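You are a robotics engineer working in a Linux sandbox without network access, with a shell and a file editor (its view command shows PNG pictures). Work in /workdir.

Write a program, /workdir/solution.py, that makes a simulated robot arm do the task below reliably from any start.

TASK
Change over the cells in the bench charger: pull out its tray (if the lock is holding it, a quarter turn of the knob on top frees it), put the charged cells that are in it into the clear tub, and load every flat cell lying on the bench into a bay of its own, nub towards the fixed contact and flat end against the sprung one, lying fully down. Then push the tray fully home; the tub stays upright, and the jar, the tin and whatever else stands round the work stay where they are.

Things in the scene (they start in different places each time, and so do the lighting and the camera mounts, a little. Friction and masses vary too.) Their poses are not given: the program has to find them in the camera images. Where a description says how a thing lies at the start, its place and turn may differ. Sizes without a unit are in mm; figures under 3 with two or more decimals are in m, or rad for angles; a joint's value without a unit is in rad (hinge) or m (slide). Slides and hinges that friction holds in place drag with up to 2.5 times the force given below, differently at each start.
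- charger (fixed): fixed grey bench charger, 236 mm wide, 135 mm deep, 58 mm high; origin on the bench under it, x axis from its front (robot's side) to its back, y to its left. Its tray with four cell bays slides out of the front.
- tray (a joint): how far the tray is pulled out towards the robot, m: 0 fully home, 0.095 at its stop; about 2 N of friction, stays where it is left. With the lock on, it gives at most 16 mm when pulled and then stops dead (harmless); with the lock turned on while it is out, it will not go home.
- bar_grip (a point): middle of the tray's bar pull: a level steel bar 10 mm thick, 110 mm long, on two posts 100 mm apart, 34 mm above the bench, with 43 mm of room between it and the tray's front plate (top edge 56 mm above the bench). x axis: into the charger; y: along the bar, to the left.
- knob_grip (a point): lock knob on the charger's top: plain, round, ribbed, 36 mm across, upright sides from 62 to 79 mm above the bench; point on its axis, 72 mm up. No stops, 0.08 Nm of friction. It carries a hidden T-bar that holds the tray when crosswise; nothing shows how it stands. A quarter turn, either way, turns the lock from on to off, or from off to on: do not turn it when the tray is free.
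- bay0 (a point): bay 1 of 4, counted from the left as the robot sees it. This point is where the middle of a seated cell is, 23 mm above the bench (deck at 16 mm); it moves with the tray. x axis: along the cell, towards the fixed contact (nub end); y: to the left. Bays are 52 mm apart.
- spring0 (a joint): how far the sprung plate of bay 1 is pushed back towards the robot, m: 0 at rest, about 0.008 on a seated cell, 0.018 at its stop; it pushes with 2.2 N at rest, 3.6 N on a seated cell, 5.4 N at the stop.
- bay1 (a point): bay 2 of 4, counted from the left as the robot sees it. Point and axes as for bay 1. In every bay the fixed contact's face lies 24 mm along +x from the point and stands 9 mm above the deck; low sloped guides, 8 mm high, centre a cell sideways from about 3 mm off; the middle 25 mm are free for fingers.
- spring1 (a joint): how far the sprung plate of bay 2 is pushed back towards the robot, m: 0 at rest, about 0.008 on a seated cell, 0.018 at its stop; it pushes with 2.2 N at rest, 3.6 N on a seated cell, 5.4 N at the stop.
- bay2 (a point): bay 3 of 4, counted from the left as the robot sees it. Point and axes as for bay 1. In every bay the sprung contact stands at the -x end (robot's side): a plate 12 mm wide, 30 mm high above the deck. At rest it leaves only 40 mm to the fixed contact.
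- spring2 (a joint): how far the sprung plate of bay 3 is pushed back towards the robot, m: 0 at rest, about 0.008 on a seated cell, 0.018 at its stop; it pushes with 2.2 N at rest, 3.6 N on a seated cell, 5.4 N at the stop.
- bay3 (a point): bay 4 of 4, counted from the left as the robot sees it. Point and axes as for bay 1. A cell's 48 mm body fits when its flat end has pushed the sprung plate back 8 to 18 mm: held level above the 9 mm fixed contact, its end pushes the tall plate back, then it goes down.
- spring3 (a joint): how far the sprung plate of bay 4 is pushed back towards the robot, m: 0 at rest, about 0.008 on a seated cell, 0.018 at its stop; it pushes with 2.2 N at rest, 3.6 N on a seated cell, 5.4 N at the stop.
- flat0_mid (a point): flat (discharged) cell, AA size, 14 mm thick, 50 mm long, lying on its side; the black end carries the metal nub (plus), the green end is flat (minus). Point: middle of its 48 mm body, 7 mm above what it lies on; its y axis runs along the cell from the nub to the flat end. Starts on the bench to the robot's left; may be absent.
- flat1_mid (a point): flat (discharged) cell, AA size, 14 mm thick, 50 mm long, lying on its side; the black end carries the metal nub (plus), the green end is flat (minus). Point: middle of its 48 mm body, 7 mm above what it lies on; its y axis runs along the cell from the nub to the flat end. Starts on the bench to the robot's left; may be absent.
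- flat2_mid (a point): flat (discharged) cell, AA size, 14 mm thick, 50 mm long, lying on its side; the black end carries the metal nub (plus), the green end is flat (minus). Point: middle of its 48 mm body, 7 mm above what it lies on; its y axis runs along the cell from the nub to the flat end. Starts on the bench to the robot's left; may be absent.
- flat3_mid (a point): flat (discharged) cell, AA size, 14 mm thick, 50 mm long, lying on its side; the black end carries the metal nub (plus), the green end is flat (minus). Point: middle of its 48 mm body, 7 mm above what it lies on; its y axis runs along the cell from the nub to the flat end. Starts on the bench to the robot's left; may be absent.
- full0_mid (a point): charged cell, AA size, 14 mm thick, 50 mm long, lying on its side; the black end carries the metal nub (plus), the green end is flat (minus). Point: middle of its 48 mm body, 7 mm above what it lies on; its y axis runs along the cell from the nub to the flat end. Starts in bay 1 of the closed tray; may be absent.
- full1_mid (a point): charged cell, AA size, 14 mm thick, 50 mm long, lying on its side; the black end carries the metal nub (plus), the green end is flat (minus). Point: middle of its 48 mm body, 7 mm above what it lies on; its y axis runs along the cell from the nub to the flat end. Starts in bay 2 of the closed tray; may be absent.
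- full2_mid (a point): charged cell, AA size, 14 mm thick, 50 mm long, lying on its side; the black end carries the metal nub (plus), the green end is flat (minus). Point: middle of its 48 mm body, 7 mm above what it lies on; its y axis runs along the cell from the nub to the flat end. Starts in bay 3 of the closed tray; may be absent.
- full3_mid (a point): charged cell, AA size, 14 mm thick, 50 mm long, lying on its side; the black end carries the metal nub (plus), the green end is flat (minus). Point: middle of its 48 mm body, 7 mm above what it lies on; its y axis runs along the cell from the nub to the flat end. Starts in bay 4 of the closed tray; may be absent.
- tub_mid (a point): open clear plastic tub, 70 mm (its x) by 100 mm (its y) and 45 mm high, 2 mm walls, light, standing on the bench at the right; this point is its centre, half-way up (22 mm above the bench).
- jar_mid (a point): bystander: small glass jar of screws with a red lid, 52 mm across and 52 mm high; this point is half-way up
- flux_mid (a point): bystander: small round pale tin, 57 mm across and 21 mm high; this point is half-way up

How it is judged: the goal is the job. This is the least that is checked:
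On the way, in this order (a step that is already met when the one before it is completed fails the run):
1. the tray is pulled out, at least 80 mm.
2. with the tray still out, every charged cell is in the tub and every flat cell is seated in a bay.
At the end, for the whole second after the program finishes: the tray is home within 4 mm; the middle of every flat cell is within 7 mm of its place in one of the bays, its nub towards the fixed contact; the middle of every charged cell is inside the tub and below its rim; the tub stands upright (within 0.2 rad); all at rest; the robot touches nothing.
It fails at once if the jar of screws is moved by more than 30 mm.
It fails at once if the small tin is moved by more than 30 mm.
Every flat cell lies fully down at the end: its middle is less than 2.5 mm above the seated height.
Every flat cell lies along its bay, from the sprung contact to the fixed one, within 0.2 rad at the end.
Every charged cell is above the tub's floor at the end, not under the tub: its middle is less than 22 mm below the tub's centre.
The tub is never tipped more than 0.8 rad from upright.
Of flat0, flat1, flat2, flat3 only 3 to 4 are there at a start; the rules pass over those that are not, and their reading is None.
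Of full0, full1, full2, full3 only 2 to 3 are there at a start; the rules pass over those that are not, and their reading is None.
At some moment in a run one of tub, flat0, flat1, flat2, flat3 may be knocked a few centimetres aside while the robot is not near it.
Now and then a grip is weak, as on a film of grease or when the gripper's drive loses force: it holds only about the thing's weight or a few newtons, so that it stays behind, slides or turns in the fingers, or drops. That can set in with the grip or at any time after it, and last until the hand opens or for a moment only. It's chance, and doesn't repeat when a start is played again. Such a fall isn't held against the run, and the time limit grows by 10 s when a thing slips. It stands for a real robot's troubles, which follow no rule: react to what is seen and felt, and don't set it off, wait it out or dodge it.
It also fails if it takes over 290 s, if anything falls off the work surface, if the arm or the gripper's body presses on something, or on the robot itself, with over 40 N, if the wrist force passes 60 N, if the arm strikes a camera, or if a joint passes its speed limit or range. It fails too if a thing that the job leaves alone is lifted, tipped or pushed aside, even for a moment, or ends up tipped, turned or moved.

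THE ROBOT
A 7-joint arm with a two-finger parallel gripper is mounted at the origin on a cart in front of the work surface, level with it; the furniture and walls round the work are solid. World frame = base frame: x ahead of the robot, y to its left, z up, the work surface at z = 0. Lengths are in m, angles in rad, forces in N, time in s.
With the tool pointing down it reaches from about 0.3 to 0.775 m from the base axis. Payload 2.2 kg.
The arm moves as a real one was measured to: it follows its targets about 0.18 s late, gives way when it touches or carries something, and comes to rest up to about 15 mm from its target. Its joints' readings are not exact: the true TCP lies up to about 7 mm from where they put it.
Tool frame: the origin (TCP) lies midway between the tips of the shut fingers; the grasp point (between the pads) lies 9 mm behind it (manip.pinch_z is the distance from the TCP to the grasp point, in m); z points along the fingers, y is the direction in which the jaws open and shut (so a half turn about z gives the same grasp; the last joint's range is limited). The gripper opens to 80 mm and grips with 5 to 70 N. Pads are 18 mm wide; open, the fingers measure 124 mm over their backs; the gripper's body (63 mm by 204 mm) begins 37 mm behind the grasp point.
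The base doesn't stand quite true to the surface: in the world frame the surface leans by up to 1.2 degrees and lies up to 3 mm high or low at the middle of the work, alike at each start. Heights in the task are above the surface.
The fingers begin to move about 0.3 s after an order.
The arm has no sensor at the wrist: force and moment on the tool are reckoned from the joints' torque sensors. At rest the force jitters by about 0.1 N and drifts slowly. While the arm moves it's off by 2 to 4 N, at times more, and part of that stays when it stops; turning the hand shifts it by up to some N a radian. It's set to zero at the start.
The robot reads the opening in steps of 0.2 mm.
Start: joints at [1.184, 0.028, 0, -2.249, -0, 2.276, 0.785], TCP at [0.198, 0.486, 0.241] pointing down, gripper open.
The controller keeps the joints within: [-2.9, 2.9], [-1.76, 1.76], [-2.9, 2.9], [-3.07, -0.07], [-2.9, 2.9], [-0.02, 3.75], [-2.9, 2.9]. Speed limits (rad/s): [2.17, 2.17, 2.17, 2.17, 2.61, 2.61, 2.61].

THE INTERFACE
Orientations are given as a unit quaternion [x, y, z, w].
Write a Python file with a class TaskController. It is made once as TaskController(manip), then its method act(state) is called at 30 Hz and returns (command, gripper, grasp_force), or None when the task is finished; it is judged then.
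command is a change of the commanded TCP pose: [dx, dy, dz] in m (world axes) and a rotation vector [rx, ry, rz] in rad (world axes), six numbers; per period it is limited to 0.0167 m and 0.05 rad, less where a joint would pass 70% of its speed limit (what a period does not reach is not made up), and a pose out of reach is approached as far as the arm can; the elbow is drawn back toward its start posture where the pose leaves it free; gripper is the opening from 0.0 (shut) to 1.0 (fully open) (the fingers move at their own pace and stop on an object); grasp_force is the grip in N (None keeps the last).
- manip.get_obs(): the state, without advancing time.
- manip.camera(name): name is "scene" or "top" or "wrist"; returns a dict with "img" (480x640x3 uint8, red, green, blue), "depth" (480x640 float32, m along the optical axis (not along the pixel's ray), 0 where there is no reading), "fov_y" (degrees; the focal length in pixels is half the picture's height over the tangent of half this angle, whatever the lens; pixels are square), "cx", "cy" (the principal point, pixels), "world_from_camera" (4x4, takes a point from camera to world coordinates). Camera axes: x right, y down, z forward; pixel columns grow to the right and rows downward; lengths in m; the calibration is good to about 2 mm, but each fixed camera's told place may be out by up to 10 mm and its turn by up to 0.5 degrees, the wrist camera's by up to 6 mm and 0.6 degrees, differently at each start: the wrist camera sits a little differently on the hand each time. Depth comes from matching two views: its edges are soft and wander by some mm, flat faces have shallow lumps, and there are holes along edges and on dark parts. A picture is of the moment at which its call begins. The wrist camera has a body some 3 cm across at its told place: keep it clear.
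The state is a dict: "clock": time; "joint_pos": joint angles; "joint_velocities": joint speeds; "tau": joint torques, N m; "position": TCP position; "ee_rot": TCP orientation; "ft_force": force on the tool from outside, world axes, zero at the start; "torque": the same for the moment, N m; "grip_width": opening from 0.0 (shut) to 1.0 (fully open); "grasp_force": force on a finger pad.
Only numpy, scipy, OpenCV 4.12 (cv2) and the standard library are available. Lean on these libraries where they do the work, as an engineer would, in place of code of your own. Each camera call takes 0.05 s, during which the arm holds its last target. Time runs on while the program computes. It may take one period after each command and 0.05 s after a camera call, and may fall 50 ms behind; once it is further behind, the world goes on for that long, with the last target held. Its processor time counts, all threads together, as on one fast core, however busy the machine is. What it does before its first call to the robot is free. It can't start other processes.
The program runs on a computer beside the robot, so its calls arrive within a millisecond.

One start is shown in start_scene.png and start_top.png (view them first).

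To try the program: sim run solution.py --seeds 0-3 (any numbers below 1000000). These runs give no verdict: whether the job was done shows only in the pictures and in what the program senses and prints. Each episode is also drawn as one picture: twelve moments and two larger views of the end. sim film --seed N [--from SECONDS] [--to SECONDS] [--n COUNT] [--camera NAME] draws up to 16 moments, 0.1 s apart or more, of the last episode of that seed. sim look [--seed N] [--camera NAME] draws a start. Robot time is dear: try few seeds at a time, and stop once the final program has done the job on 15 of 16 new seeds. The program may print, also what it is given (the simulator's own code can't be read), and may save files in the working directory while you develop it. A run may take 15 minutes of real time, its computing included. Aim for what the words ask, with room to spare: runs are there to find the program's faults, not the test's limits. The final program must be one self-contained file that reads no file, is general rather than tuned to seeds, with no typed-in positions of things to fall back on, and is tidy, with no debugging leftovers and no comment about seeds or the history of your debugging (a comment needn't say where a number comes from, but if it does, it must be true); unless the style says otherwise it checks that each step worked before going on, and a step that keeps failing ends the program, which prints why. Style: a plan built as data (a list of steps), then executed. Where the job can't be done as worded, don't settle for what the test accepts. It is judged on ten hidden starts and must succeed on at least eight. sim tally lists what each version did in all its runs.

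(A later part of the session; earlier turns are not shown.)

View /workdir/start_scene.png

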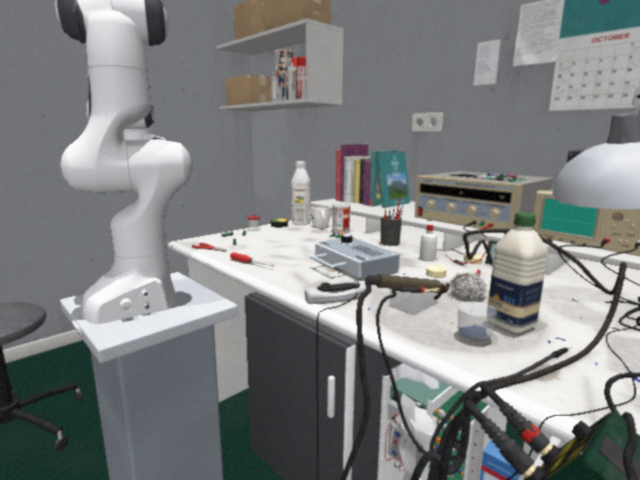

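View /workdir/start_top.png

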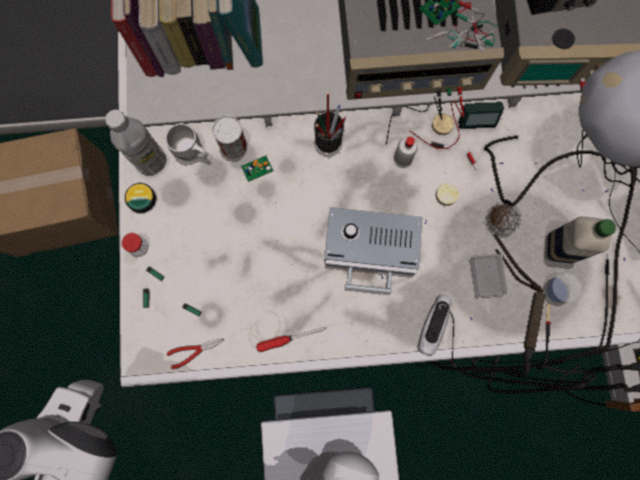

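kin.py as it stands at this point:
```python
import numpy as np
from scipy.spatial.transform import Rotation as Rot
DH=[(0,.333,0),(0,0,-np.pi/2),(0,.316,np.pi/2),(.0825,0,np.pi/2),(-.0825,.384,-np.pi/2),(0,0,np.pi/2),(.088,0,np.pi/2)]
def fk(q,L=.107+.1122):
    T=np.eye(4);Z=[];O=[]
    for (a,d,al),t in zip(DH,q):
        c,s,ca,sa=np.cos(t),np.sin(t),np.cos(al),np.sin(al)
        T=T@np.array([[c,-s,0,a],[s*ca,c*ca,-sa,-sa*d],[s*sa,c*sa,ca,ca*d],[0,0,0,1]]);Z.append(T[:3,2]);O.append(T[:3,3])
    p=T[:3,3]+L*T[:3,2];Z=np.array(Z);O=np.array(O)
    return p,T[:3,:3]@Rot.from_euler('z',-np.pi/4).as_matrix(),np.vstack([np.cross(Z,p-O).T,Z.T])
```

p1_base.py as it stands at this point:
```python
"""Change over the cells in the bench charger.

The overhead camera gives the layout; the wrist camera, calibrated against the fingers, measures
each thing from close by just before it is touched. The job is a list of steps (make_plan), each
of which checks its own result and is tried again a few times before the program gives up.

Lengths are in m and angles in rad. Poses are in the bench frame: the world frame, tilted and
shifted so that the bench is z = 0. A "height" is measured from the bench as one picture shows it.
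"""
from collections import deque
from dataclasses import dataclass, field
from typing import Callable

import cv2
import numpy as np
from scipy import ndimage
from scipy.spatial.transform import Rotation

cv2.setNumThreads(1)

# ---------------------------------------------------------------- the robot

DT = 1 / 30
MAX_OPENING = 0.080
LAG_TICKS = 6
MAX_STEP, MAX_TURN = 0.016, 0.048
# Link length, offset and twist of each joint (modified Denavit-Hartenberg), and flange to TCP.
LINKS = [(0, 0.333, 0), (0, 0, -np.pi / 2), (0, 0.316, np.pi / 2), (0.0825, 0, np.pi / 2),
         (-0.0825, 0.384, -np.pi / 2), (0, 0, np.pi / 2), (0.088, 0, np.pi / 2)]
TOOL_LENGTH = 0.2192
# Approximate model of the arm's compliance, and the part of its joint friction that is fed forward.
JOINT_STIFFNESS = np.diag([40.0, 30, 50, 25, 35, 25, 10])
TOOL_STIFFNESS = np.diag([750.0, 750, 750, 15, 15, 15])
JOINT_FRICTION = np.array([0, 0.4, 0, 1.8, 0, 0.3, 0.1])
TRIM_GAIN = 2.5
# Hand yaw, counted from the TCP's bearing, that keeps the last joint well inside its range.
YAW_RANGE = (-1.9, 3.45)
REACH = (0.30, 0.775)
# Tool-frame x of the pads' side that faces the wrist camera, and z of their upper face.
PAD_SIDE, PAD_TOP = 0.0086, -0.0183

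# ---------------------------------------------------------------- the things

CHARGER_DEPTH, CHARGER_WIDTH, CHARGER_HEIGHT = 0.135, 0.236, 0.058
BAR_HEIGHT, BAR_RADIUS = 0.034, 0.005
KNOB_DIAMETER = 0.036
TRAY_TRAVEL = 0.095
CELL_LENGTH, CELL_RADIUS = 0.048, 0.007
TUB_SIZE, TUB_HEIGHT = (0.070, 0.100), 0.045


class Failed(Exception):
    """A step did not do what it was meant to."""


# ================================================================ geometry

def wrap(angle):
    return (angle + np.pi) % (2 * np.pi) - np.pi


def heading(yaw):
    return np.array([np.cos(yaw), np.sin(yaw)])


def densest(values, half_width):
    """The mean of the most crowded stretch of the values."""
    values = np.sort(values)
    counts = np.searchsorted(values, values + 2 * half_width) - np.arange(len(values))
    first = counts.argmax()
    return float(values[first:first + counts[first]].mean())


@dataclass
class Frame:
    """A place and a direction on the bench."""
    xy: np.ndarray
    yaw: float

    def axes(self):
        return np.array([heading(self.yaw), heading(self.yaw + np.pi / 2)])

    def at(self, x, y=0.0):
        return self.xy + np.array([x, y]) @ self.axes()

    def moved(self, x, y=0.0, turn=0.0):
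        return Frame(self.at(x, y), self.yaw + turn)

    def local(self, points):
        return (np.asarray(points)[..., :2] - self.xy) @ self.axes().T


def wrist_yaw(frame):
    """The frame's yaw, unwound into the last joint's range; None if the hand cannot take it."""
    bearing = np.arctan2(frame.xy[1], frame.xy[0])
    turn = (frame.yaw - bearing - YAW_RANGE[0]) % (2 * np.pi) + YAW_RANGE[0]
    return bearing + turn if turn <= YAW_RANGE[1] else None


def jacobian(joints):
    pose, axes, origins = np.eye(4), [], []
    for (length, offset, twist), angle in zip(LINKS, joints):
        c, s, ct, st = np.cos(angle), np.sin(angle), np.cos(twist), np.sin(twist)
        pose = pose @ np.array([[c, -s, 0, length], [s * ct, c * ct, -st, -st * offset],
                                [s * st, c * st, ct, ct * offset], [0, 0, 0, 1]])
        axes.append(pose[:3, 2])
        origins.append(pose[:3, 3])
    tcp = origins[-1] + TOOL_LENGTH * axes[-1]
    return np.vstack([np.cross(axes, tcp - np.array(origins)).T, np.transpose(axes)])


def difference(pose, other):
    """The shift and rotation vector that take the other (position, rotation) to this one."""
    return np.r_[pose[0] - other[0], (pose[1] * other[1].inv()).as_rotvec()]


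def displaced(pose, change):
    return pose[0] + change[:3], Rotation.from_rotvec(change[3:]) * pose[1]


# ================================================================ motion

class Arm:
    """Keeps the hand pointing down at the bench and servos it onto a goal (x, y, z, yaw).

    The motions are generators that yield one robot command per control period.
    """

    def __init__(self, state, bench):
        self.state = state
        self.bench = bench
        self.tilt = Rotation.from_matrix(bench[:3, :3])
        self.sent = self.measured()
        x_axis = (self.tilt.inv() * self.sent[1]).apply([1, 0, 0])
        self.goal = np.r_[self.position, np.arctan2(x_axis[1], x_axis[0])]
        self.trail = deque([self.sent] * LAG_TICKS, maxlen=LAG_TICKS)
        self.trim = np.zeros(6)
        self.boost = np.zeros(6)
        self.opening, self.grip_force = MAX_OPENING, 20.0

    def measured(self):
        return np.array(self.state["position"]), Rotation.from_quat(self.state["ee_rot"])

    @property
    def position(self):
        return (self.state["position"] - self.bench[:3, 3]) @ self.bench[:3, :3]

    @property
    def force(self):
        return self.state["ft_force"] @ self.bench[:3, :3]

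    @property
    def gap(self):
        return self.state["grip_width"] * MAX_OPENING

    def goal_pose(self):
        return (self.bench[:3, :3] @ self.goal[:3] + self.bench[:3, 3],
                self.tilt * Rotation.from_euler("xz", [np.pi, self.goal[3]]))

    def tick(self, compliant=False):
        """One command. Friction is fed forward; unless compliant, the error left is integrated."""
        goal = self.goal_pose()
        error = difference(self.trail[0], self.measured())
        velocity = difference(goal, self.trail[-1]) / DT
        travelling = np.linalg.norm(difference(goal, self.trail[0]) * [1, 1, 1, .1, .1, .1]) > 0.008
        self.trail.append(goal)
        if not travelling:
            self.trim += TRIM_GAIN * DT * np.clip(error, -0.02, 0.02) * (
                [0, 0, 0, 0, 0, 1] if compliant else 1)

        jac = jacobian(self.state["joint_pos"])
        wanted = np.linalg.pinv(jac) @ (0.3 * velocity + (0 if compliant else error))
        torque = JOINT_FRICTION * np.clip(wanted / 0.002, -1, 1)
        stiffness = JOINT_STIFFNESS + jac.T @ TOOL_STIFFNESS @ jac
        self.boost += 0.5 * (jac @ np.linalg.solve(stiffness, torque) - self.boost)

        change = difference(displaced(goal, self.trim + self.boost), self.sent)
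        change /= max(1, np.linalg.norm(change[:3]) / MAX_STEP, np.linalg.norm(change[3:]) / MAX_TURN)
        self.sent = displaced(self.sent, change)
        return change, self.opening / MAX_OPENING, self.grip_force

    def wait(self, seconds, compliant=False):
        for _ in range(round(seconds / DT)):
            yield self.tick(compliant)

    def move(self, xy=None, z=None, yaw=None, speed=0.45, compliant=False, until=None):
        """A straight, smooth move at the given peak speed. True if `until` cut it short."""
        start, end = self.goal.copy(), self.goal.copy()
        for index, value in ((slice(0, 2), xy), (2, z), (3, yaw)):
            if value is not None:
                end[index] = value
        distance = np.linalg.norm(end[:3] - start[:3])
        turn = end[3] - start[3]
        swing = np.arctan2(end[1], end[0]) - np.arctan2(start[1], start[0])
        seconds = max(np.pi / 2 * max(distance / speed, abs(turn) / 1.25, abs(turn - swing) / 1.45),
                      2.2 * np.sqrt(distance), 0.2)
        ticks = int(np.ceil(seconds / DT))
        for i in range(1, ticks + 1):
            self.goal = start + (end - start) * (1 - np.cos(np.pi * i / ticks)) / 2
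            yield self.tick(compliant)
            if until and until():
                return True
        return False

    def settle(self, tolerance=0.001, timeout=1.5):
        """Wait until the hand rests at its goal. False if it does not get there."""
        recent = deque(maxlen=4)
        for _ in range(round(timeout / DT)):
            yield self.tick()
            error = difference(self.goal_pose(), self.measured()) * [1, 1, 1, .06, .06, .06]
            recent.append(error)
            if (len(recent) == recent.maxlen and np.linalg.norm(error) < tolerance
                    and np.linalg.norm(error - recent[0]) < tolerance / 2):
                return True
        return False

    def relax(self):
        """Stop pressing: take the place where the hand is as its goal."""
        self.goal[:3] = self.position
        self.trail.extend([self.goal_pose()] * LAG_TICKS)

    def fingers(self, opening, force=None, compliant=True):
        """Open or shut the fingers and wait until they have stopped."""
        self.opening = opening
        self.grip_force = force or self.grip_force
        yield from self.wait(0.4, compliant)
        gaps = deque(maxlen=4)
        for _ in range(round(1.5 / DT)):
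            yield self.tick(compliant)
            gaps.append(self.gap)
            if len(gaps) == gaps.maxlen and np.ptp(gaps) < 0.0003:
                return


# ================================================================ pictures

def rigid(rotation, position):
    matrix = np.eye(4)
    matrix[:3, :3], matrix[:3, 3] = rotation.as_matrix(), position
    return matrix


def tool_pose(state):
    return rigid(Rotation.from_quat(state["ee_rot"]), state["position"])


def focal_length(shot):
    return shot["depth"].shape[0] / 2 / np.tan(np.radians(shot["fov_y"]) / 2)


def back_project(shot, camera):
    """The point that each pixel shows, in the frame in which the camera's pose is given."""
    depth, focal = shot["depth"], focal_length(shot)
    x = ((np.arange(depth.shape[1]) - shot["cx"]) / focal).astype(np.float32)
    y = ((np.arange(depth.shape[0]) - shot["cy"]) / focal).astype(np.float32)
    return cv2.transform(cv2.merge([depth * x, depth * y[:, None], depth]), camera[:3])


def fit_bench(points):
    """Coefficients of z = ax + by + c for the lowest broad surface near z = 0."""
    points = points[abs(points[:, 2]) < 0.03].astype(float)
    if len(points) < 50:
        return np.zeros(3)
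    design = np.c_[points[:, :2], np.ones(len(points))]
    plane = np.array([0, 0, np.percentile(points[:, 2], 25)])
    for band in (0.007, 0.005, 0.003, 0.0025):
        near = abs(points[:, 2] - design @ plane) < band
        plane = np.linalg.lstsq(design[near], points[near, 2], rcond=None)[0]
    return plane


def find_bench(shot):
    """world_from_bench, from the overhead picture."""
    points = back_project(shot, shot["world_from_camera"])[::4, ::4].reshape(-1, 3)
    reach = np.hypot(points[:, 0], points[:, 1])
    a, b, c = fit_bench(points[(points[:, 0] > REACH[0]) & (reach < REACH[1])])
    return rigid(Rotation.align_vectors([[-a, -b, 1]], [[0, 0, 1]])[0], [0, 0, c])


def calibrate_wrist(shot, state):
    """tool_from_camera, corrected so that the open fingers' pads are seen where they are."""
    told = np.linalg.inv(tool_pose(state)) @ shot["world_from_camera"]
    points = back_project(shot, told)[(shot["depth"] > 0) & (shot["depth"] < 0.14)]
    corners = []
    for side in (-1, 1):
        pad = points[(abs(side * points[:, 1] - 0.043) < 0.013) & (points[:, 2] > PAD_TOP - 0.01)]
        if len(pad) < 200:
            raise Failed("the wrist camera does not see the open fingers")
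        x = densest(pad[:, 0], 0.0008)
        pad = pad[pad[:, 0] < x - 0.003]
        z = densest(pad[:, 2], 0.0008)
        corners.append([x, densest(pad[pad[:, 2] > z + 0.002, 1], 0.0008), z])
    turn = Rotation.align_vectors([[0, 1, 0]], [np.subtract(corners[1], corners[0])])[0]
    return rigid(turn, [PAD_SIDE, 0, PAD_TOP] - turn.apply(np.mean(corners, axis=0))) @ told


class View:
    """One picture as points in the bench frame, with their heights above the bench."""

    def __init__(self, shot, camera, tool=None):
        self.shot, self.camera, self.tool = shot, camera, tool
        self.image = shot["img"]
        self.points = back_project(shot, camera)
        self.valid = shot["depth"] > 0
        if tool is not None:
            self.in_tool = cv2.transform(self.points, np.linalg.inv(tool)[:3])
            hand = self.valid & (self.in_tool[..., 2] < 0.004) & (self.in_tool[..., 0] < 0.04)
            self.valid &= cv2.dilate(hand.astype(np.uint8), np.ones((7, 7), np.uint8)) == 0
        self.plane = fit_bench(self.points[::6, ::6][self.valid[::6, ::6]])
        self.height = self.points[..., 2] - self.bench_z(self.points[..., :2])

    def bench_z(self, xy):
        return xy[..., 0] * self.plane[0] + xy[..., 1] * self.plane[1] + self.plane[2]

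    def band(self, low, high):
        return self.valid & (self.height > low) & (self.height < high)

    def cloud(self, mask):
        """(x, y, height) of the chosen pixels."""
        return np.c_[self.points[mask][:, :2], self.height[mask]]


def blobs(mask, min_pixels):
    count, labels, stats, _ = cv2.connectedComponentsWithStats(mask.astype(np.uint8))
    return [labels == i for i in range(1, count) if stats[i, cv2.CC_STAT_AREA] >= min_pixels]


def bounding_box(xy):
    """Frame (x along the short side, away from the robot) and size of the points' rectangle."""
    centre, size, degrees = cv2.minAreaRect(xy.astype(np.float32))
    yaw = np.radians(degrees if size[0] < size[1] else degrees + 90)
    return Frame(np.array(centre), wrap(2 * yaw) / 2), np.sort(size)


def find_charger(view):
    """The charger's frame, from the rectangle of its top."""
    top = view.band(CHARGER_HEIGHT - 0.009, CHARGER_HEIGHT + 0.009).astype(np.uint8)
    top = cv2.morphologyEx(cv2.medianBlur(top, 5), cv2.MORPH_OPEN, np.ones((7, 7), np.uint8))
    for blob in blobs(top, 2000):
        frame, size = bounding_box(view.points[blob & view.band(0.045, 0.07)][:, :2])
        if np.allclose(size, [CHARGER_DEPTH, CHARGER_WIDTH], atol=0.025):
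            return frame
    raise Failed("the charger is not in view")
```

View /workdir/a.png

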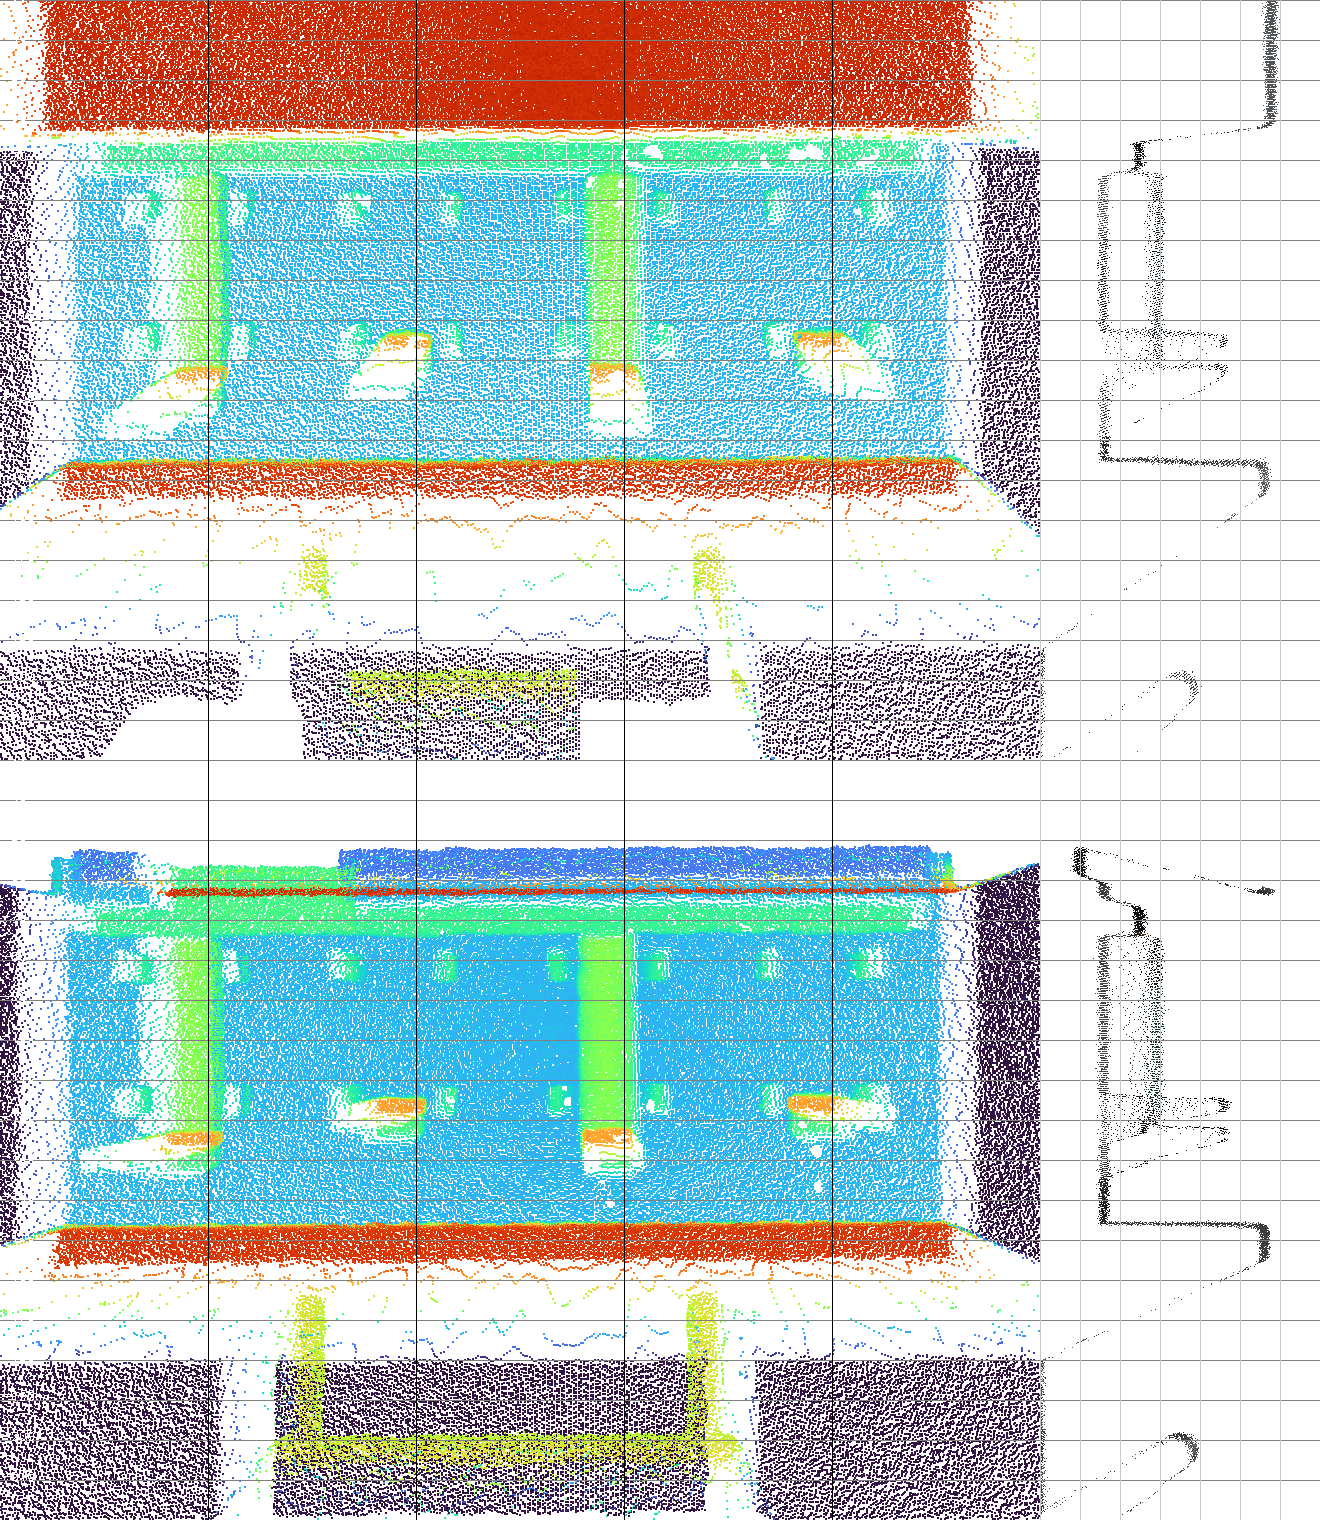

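```bash
cd /workdir; cat > e3_tail.py <<'E'

import pickle
JOINT_FRICTION=JOINT_FRICTION*0; TRIM_GAIN=0
class TaskController:
    def __init__(s,m):
        s.m=m; s.g=None; s.log=[]
    def act(s,st):
        if s.g is None:
            s.arm=Arm(st,np.eye(4)); s.g=s.run()
        s.arm.state=st
        try: c=next(s.g)
        except StopIteration:
            import os
            pickle.dump(s.log,open('d/e3_%d.pkl'%len([f for f in os.listdir('d') if f.startswith('e3')]),'wb')); return None
        s.log.append(dict(st,w=difference(s.arm.sent,s.arm.measured()),c=c[0])); return c
    def run(s):
        a=s.arm
        for p,y in (((.5,.3),.5),((.45,0),0)):
            yield from a.move(p,.15,y); yield from a.wait(1)
            for d in ((.025,0,0,0),(0,0,.015,0),(0,.015,0,.1)):
                for sg in (1,-1):
                    g=a.goal+sg*np.array(d); yield from a.move(g[:2],g[2],g[3],speed=.025); yield from a.wait(.6)
E
cat p1_base.py e3_tail.py > e3.py; sim run e3.py --seeds 1-2
cat > a8.py <<'E'
from p1_base import *
import pickle
np.set_printoptions(precision=2,suppress=True,linewidth=200)
ims=[]
for k in (0,1):
    L=pickle.load(open(f'd/e3_{k}.pkl','rb'))
    T=[];V=[]
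    for i,l in enumerate(L[3:]):
        J=jacobian(l['joint_pos']); w=l['w']-sum(L[i+3-j]['c'] for j in range(3))
        T.append((JOINT_STIFFNESS+J.T@TOOL_STIFFNESS@J)@np.linalg.pinv(J)@w); V.append(l['joint_velocities'])
    T=np.array(T);V=np.array(V)
    im=np.full((7*200,len(T)+10,3),255,'u1')
    for j in range(7):
        for g in range(-3,4): cv2.line(im,(0,j*200+100-g*30),(2000,j*200+100-g*30),(200,200,200) if g else (0,0,0))
        for X,s,c in((T,30,(0,0,255)),(V,1000,(255,0,0))):
            cv2.polylines(im,[np.int32(np.c_[np.arange(len(T)),j*200+100-np.clip(X[:,j]*s,-99,99)])],False,c)
    ims.append(im)
cv2.imwrite('a.png',np.hstack(ims))
E
python3 a8.py
```

View /workdir/a.png

```text
seed 1: ran (27.2 s)
  peaks (forces smoothed over 0.04 s; joint_speed as a share of its limit): {'wrist_N': 1.7, 'joint_speed': 0.29}
seed 2: ran (27.2 s)
  peaks (forces smoothed over 0.04 s; joint_speed as a share of its limit): {'wrist_N': 1.69, 'joint_speed': 0.29}
seed 1 drawn, picture: /workdir/pics/film_36_1.png
seed 2 drawn, picture: /workdir/pics/film_36_2.png
2 run
```

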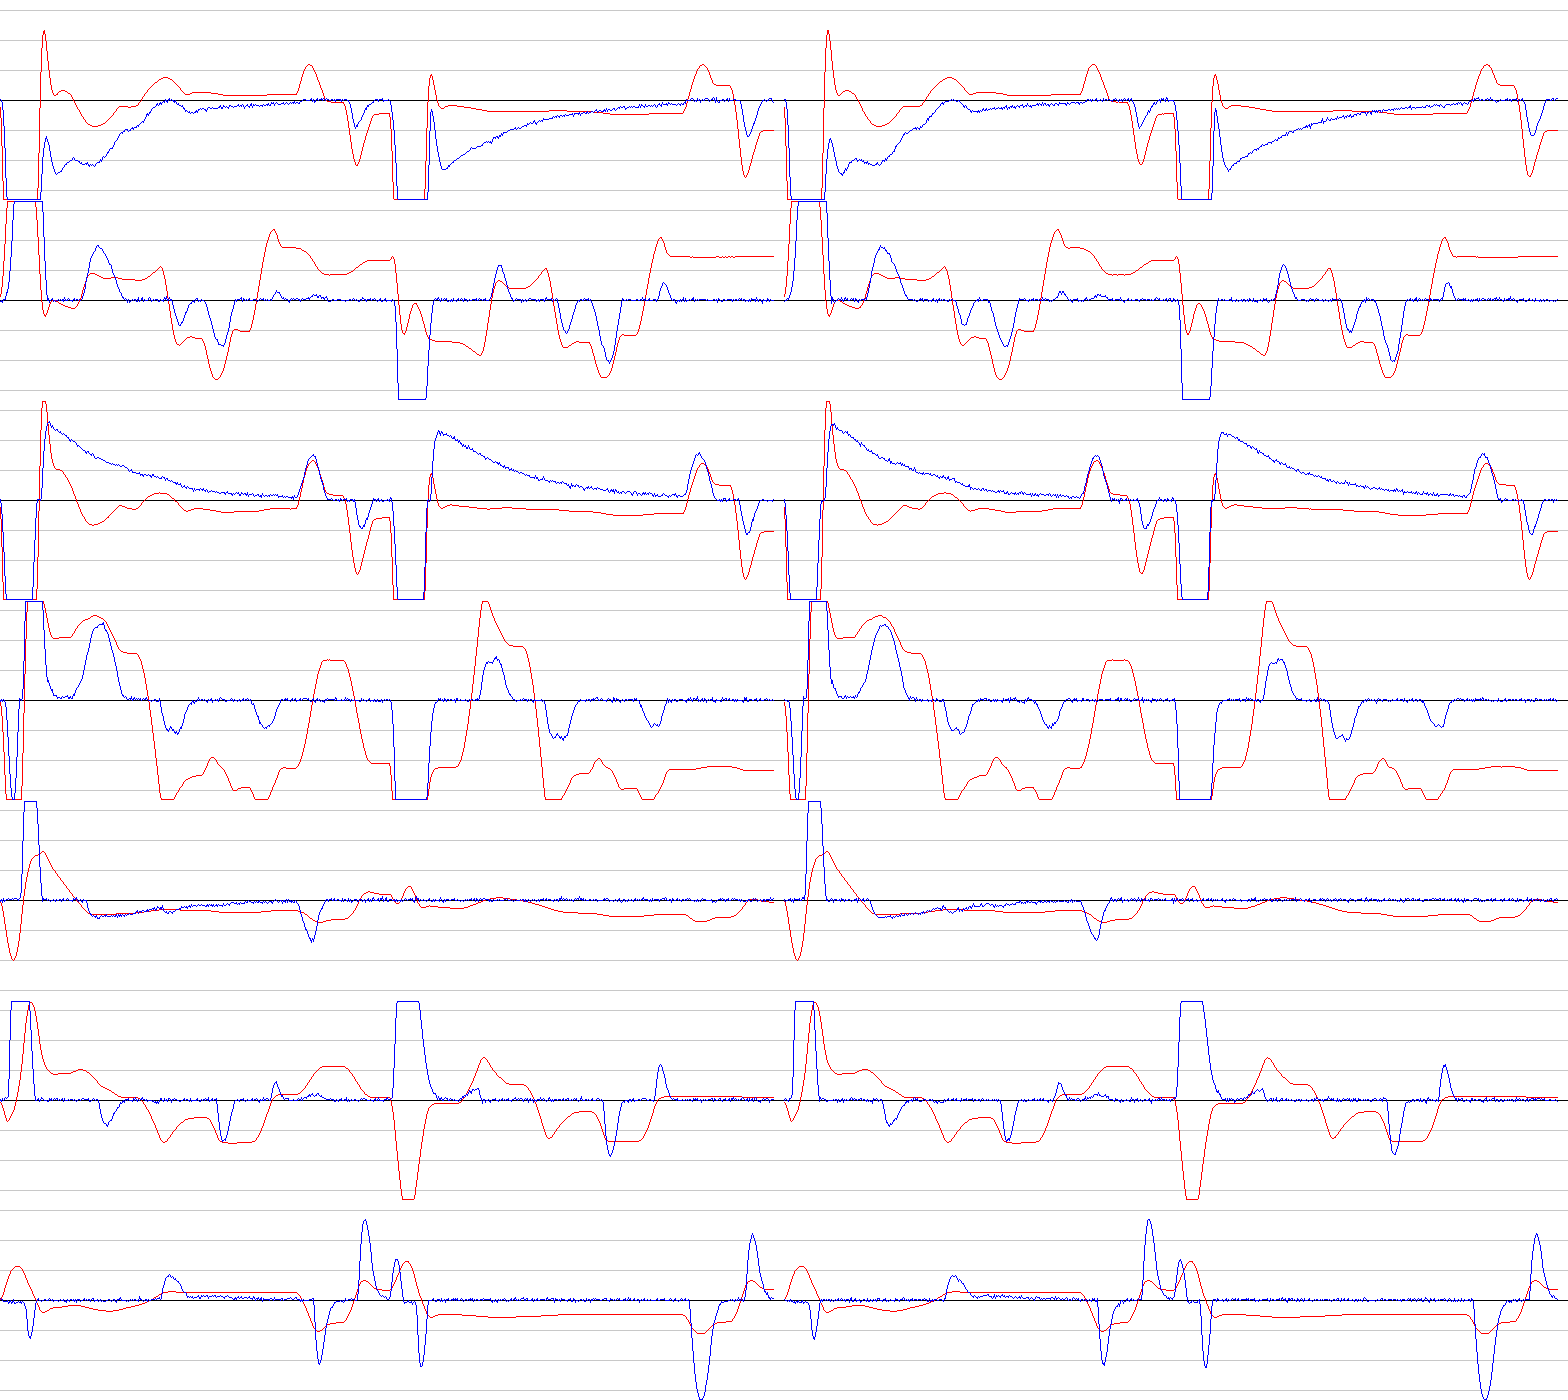

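```bash
cd /workdir; cat > a9.py <<'E'
from p1_base import *
import pickle
from scipy.optimize import least_squares
np.set_printoptions(precision=3,suppress=True,linewidth=200)
L=pickle.load(open(f'd/e3_0.pkl','rb'))
Q=np.array([l['joint_pos'] for l in L]);V=ndimage.gaussian_filter1d(np.array([l['joint_velocities'] for l in L]),1,axis=0)
Js=np.array([jacobian(q) for q in Q]);C=np.array([l['c'] for l in L])
A=np.gradient(V,axis=0)*30
for D in (1,2,3,4):
  W=np.array([l['w'] for l in L])-sum(np.roll(C,j,0) for j in range(D))
  w=np.einsum('nij,nj->ni',np.linalg.pinv(Js),W)
  X=np.einsum('nij,nj->ni',Js,V)
  ft=np.einsum('nij,ni->nj',Js[:,:3],W[:,:3]);fr=np.einsum('nij,ni->nj',Js[:,3:],W[:,3:])
  dt=np.einsum('nij,ni->nj',Js[:,:3],X[:,:3]);dr=np.einsum('nij,ni->nj',Js[:,3:],X[:,3:])
  for j in (1,3,5,6):
    m=(abs(V[:,j])>.005)&(abs(V).max(1)<.15)&(np.arange(len(V))>10)
    # w_j regressed on the rest
    B=np.c_[np.sign(V[:,j]),np.ones(len(V)),V[:,j],-ft[:,j],-fr[:,j],dt[:,j]]
    co,res=np.linalg.lstsq(B[m],w[m,j],rcond=None)[:2]
    co2=np.linalg.lstsq(B[m,:3],w[m,j],rcond=None)[0]
    print(D,j+1,m.sum(),co*[1e3,1e3,1,1,1,1],'%.2f'%(np.std(B[m]@co-w[m,j])*1e3),'| joint only',co2*[1e3,1e3,1],'%.2f'%(np.std(B[m,:3]@co2-w[m,j])*1e3))
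E
python3 a9.py
```

```text
1 2 180 [22.739 -8.19   0.169  3.071 -0.483  0.42 ] 5.04 | joint only [21.341 -9.016  0.218] 7.01
1 4 214 [10.129 -1.54   0.239 -4.164  0.547 -0.405] 7.07 | joint only [20.981 -5.404  0.318] 7.72
1 6 112 [22.88   4.536  0.105  7.165  0.839  0.517] 1.40 | joint only [14.387  6.378  0.195] 8.04
1 7 128 [19.284 -7.199  0.169 -0.    -0.062  0.   ] 2.93 | joint only [20.517 -7.768  0.188] 2.97
2 2 180 [22.901 -7.911  0.147  3.701 -0.459  0.497] 4.28 | joint only [20.809 -8.924  0.211] 6.45
2 4 214 [22.249 -4.532  0.252  0.817  0.281  0.172] 6.21 | joint only [20.839 -5.149  0.282] 6.51
2 6 112 [22.915  4.222  0.111  7.697  0.846  0.781] 1.23 | joint only [14.806  6.287  0.148] 7.52
2 7 128 [20.65  -7.85   0.168 -0.     0.015  0.   ] 2.21 | joint only [20.365 -7.714  0.164] 2.21
3 2 180 [22.924 -7.668  0.128  4.238 -0.432  0.512] 3.64 | joint only [20.268 -8.843  0.202] 6.04
3 4 214 [46.151 -9.933  0.29  10.68  -0.184  0.865] 4.61 | joint only [20.653 -4.952  0.248] 5.94
3 6 112 [22.753  3.961  0.113  8.14   0.847  0.924] 1.12 | joint only [15.19   6.248  0.102] 7.15
3 7 128 [22.333 -8.689  0.159 -0.     0.107  0.   ] 1.64 | joint only [20.272 -7.683  0.136] 1.72
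4 2 180 [22.735 -7.457  0.112  4.628 -0.406  0.469] 3.17 | joint only [19.712 -8.777  0.193] 5.77
4 4 214 [ 63.486 -13.47    0.325  17.627  -0.462   0.652] 3.16 | joint only [20.417 -4.817  0.216] 5.88
4 6 112 [22.331  3.733  0.111  8.438  0.829  0.95 ] 1.16 | joint only [15.53   6.26   0.056] 6.90
4 7 128 [22.722 -8.906  0.126 -0.     0.129  0.   ] 1.64 | joint only [20.229 -7.677  0.103] 1.72
```

```bash
cd /workdir; cat > fit.py <<'E'
from p1_base import *
import pickle
from scipy.optimize import least_squares
np.set_printoptions(precision=3,suppress=True,linewidth=200)
MS=[4.97,.647,3.229,3.588,1.226,1.667,1.5];CM=[(0,0,-.047),(0,-.029,0),(.0275,.039,-.0665),(-.053,.104,.027),(-.012,.041,-.038),(.06,-.014,-.01),(0,0,.1)]
def mass(q):
    pose=np.eye(4);Z=[];O=[];M=np.zeros((7,7))
    for i,((a,d,al),t) in enumerate(zip(LINKS,q)):
        c,s,ca,sa=np.cos(t),np.sin(t),np.cos(al),np.sin(al)
        pose=pose@np.array([[c,-s,0,a],[s*ca,c*ca,-sa,-sa*d],[s*sa,c*sa,ca,ca*d],[0,0,0,1]]);Z.append(pose[:3,2]);O.append(pose[:3,3])
        p=pose[:3,:3]@CM[i]+O[-1];Jv=np.cross(Z,p-np.array(O));M[:i+1,:i+1]+=MS[i]*Jv@Jv.T+.012*np.array(Z)@np.array(Z).T
    return M
S=[1,3,5]
if __name__=='__main__':
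  L=pickle.load(open('d/e3_0.pkl','rb'))
  L1=[l for l in pickle.load(open('d/e1.pkl','rb'))[0] if 3.9<l['clock']<18.7]
  for l in L1: l['w']=np.r_[l['cmd']-l['position'],(Rotation.from_euler('xz',[np.pi,l['yaw']])*Rotation.from_quat(l['ee_rot']).inv()).as_rotvec()]
  segs=[]
  for l in (L[75:385],L[450:],L1):
    Q=np.array([x['joint_pos'] for x in l]);J=np.array([jacobian(q) for q in Q]);w=np.einsum('nij,nj->ni',np.linalg.pinv(J),[x['w'] for x in l])
    segs.append((Q[:,S],(Q+w)[:,S],J[:,:,S],mass(Q.mean(0))[np.ix_(S,S)]))
  def sim(P,seg,sub=4):
    Q,C,J,M=seg;n=len(P);q=np.tile(Q[0],(n,1));v=0*q;out=[];h=DT/sub;I=np.eye(3);fr=0*q
    M=M+P[:,16,None,None]*I
    for i in range(len(Q)):
        out.append(q);a=J[i,:3].T@J[i,:3];b=J[i,3:].T@J[i,3:]
        K=P[:,0,None,None]*a+P[:,1,None,None]*b+P[:,2:5,None]*I;D=P[:,5,None,None]*a+P[:,6,None,None]*b+P[:,7:10,None]*I
        A=M/h+D
        for k in range(sub):
            t=i+k/sub-P[:,17];c=np.stack([np.interp(t,np.arange(len(C)),C[:,j]) for j in range(3)],1)
            r=np.einsum('nij,nj->ni',K,c-q)-P[:,13:16]+np.einsum('nij,nj->ni',M,v)/h;v=v.copy()
            for it in range(3):
                for j in range(3):
                    x=r[:,j]-(A[:,j]*v).sum(1)+A[:,j,j]*v[:,j];v[:,j]=(x-np.clip(x,-P[:,10+j],P[:,10+j]))/A[:,j,j]
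            q=q+h*v
    return (np.array(out)-Q[:,None]).transpose(1,0,2).reshape(n,-1)*1e3
  p0=np.array([400,15,30,25,25,37,2,6,5,2,1.,1.5,.6,-.3,-.2,.1,.15,1.5]);sc=np.abs(p0)+.2
  def R(P): return np.hstack([sim(P,s) for s in segs]+[(P-p0)/sc*1.5])
  def jac(p):
    r=R(np.vstack([p,p+np.diag(sc*.01)]));return ((r[1:]-r[0])/(sc*.01)[:,None]).T
  lo=np.zeros(18);lo[13:16]=-9
  o=least_squares(lambda p:R(p[None])[0],p0,jac,x_scale=sc,max_nfev=40,bounds=(lo,np.inf));print(o.x,np.std(o.fun));np.save('d/par.npy',o.x)
E
time python3 fit.py
```

```text
[341.101  24.654  37.214  37.737  41.108  30.499   2.427   7.183  10.436   5.119   1.204   1.454   0.719  -0.445  -0.224   0.132   0.144   2.475] 0.8760250573782113

real	0m49.761s
user	0m52.743s
sys	0m0.213s
```

```bash
cd /workdir; python3 - <<'E'
import re
s=open('p1_base.py').read()
a=s.index('# Approximate model');b=s.index('# Hand yaw')
s=s[:a]+'''# The arm's compliance, joint friction and torque bias, approximated from logged motions.
JOINT_STIFFNESS = np.diag([40.0, 37, 50, 38, 35, 41, 10])
TOOL_STIFFNESS = np.diag([340.0, 340, 340, 25, 25, 25])
JOINT_FRICTION = np.array([0, 1.2, 0, 1.45, 0, 0.72, 0.7])
JOINT_BIAS = np.array([0, -0.45, 0, -0.22, 0, 0.13, -0.27])
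FRICTION_SHARE = 0.95
TRIM_GAIN = 2.0
FEEDBACK_GAIN = 0.3
FINE = 0.001
LEAD = 0.3
TRAVEL = 0.004
'''+s[b:]
a=s.index('        travelling = ');b=s.index('        stiffness = JOINT')
s=s[:a]+'''        travelling = np.linalg.norm(difference(goal, self.trail[0]) * [1, 1, 1, .1, .1, .1]) > TRAVEL
        self.trail.append(goal)
        if compliant:
            error[:5] = 0
        if not travelling:
            self.trim += TRIM_GAIN * DT * np.clip(error, -0.01, 0.01)

        jac = jacobian(self.state["joint_pos"])
        wanted = np.linalg.pinv(jac) @ (LEAD * velocity + error)
        torque = JOINT_BIAS + FRICTION_SHARE * JOINT_FRICTION * np.clip(wanted / FINE, -1, 1)
'''+s[b:]
s=s.replace("self.boost += 0.5 * (jac @ np.linalg.solve(stiffness, torque) - self.boost)","self.boost += 0.6 * (jac @ np.linalg.solve(stiffness, torque) + FEEDBACK_GAIN * error - self.boost)")
open('p1_base.py','w').write(s)
E
cat > tune.py <<'E'
import p1_base as B, numpy as np, itertools
from p1_base import *
from fit import mass,S
from kin import fk
from multiprocessing import Pool
np.set_printoptions(precision=2,suppress=True,linewidth=200)
P0=np.load('d/par.npy')
def trial(kw,fs=1.,verbose=False):
    for k,v in kw.items(): setattr(B,k,v)
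    P=P0.copy();P[10:13]*=fs
    q=np.array([0,.2,0,-2.2,0,2.4,.785]);qc=q.copy();v=np.zeros(3);H=[qc[S].copy()]*5
    def st():
        p,R,_=fk(q);return dict(position=p,ee_rot=Rotation.from_matrix(R).as_quat(),joint_pos=q.copy())
    a=Arm(st(),np.eye(4));tp=a.sent;res=[];n=[0]
    def prog():
        for x,z,sp in [(.45,.1,.45),(.45,.01,.15),(.45,.1,.45),(.55,.085,.45),(.562,.04,.1),(.545,.04,.04),(.545,.02,.04),(.548,.02,.04),(.545,.08,.3),(.68,.1,.45),(.68,.02,.15),(.68,.1,.3),(.36,.1,.45),(.36,.01,.15)]:
            lat=[0]
            def u():
                e=difference(a.trail[0],a.measured());lat[0]=max(lat[0],abs(e[0]) if sp<.2 and abs(a.goal[2]-z)>1e-4 else 0)
            yield from a.move((x,0),z,speed=sp,until=u);t=n[0];yield from a.settle(.001,2);t=(n[0]-t)/30
            yield from a.wait(.3);res.append([t,np.linalg.norm(a.position-a.goal[:3])*1e3,lat[0]*1e3])
    for c,_,_ in prog():
        n[0]+=1;tp=displaced(tp,c)
        for i in range(2):
            p,R,J=fk(qc);qc[S]+=np.linalg.lstsq(J[:,S],difference(tp,(p,Rotation.from_matrix(R))),rcond=None)[0]
        H.append(qc[S].copy());J=fk(q)[2][:,S];A_=J[:3].T@J[:3];b=J[3:].T@J[3:];M=mass(q)[np.ix_(S,S)]+P[16]*np.eye(3)
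        K=P[0]*A_+P[1]*b+np.diag(P[2:5]);h=DT/4;A=M/h+P[5]*A_+P[6]*b+np.diag(P[7:10])
        for k in range(4):
            t=len(H)-1+k/4-P[17];i=int(t);cc=H[i]+(H[i+1]-H[i])*(t-i);r=K@(cc-q[S])-P[13:16]+M@v/h
            for it in range(3):
                for j in range(3):
                    x=r[j]-A[j]@v+A[j,j]*v[j];v[j]=(x-min(max(x,-P[10+j]),P[10+j]))/A[j,j]
            q[S]+=h*v
        a.state=st()
    res=np.array(res)
    if verbose: print(res.T)
    return np.r_[res.mean(0),res.max(0)]
def f(kw): return kw,np.mean([trial(kw,fs) for fs in(.9,1.15)],0)
if __name__=='__main__':
    G=dict(FRICTION_SHARE=[.8,.95],TRIM_GAIN=[1,2.5],FEEDBACK_GAIN=[0,.5],FINE=[.001,.003],LAG_TICKS=[6,7])
    ks=[dict(zip(G,v)) for v in itertools.product(*G.values())]
    for kw,r in sorted(Pool(4).map(f,ks),key=lambda x:x[1][0]): print(list(kw.values()),r)
E
export OMP_NUM_THREADS=1; time python3 tune.py
```

```text
[0.95, 1, 0.5, 0.001, 7] [0.65 0.38 0.83 1.02 0.83 2.84]
[0.95, 1, 0.5, 0.001, 6] [0.7  0.47 0.89 1.07 0.79 3.04]
[0.95, 2.5, 0.5, 0.001, 7] [0.71 0.39 0.88 1.08 0.67 2.98]
[0.95, 1, 0, 0.001, 7] [0.72 0.51 1.05 1.27 0.87 4.53]
[0.95, 2.5, 0.5, 0.003, 7] [0.74 0.61 0.87 1.48 0.86 3.17]
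[0.8, 2.5, 0.5, 0.001, 7] [0.76 0.53 1.21 1.12 0.77 3.99]
[0.95, 1, 0, 0.001, 6] [0.77 0.53 1.11 1.42 0.91 4.7 ]
[0.95, 1, 0.5, 0.003, 7] [0.79 0.62 0.8  1.48 1.03 2.83]
[0.95, 2.5, 0.5, 0.001, 6] [0.79 0.41 0.94 1.27 0.7  3.26]
[0.8, 1, 0.5, 0.001, 7] [0.82 0.56 1.12 1.45 0.96 3.74]
[0.8, 1, 0.5, 0.001, 6] [0.83 0.57 1.16 1.47 0.84 4.04]
[0.8, 2.5, 0.5, 0.001, 6] [0.83 0.44 1.19 1.48 0.88 4.16]
[0.95, 2.5, 0.5, 0.003, 6] [0.84 0.62 0.89 1.48 0.88 3.29]
[0.8, 2.5, 0.5, 0.003, 7] [0.85 0.64 1.22 1.38 0.92 4.14]
[0.8, 2.5, 0.5, 0.003, 6] [0.9  0.63 1.23 1.68 0.87 4.45]
[0.8, 1, 0.5, 0.003, 7] [0.91 0.72 1.12 2.   1.28 3.74]
[0.95, 1, 0, 0.003, 7] [0.92 0.68 1.08 2.   1.16 4.58]
[0.8, 1, 0, 0.003, 6] [0.93 0.69 1.37 1.58 1.09 6.18]
[0.8, 1, 0.5, 0.003, 6] [0.95 0.72 1.16 1.88 1.21 4.09]
[0.8, 1, 0, 0.001, 7] [0.98 0.67 1.33 1.8  1.26 6.15]
[0.95, 1, 0.5, 0.003, 6] [0.99 0.7  0.89 2.   1.05 2.97]
[0.95, 2.5, 0, 0.001, 7] [1.   0.38 1.16 1.6  0.78 4.42]
[0.95, 2.5, 0, 0.003, 7] [1.   0.59 1.28 1.75 0.99 4.53]
[0.95, 1, 0, 0.003, 6] [1.01 0.7  1.14 2.   1.1  4.71]
[0.8, 1, 0, 0.003, 7] [1.01 0.7  1.33 2.   1.24 6.15]
[0.8, 1, 0, 0.001, 6] [1.06 0.62 1.4  2.   1.04 6.32]
[0.95, 2.5, 0, 0.001, 6] [1.08 0.34 1.19 1.63 0.8  4.62]
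[0.8, 2.5, 0, 0.001, 6] [1.14 0.52 1.5  1.87 1.15 5.64]
[0.95, 2.5, 0, 0.003, 6] [1.14 0.64 1.32 1.8  1.03 4.85]
[0.8, 2.5, 0, 0.001, 7] [1.19 0.51 1.46 1.82 1.14 5.73]
[0.8, 2.5, 0, 0.003, 7] [1.23 0.6  1.42 2.   1.02 6.  ]
[0.8, 2.5, 0, 0.003, 6] [1.24 0.57 1.58 1.98 1.03 5.89]

real	1m17.810s
user	4m51.564s
sys	0m0.390s
```

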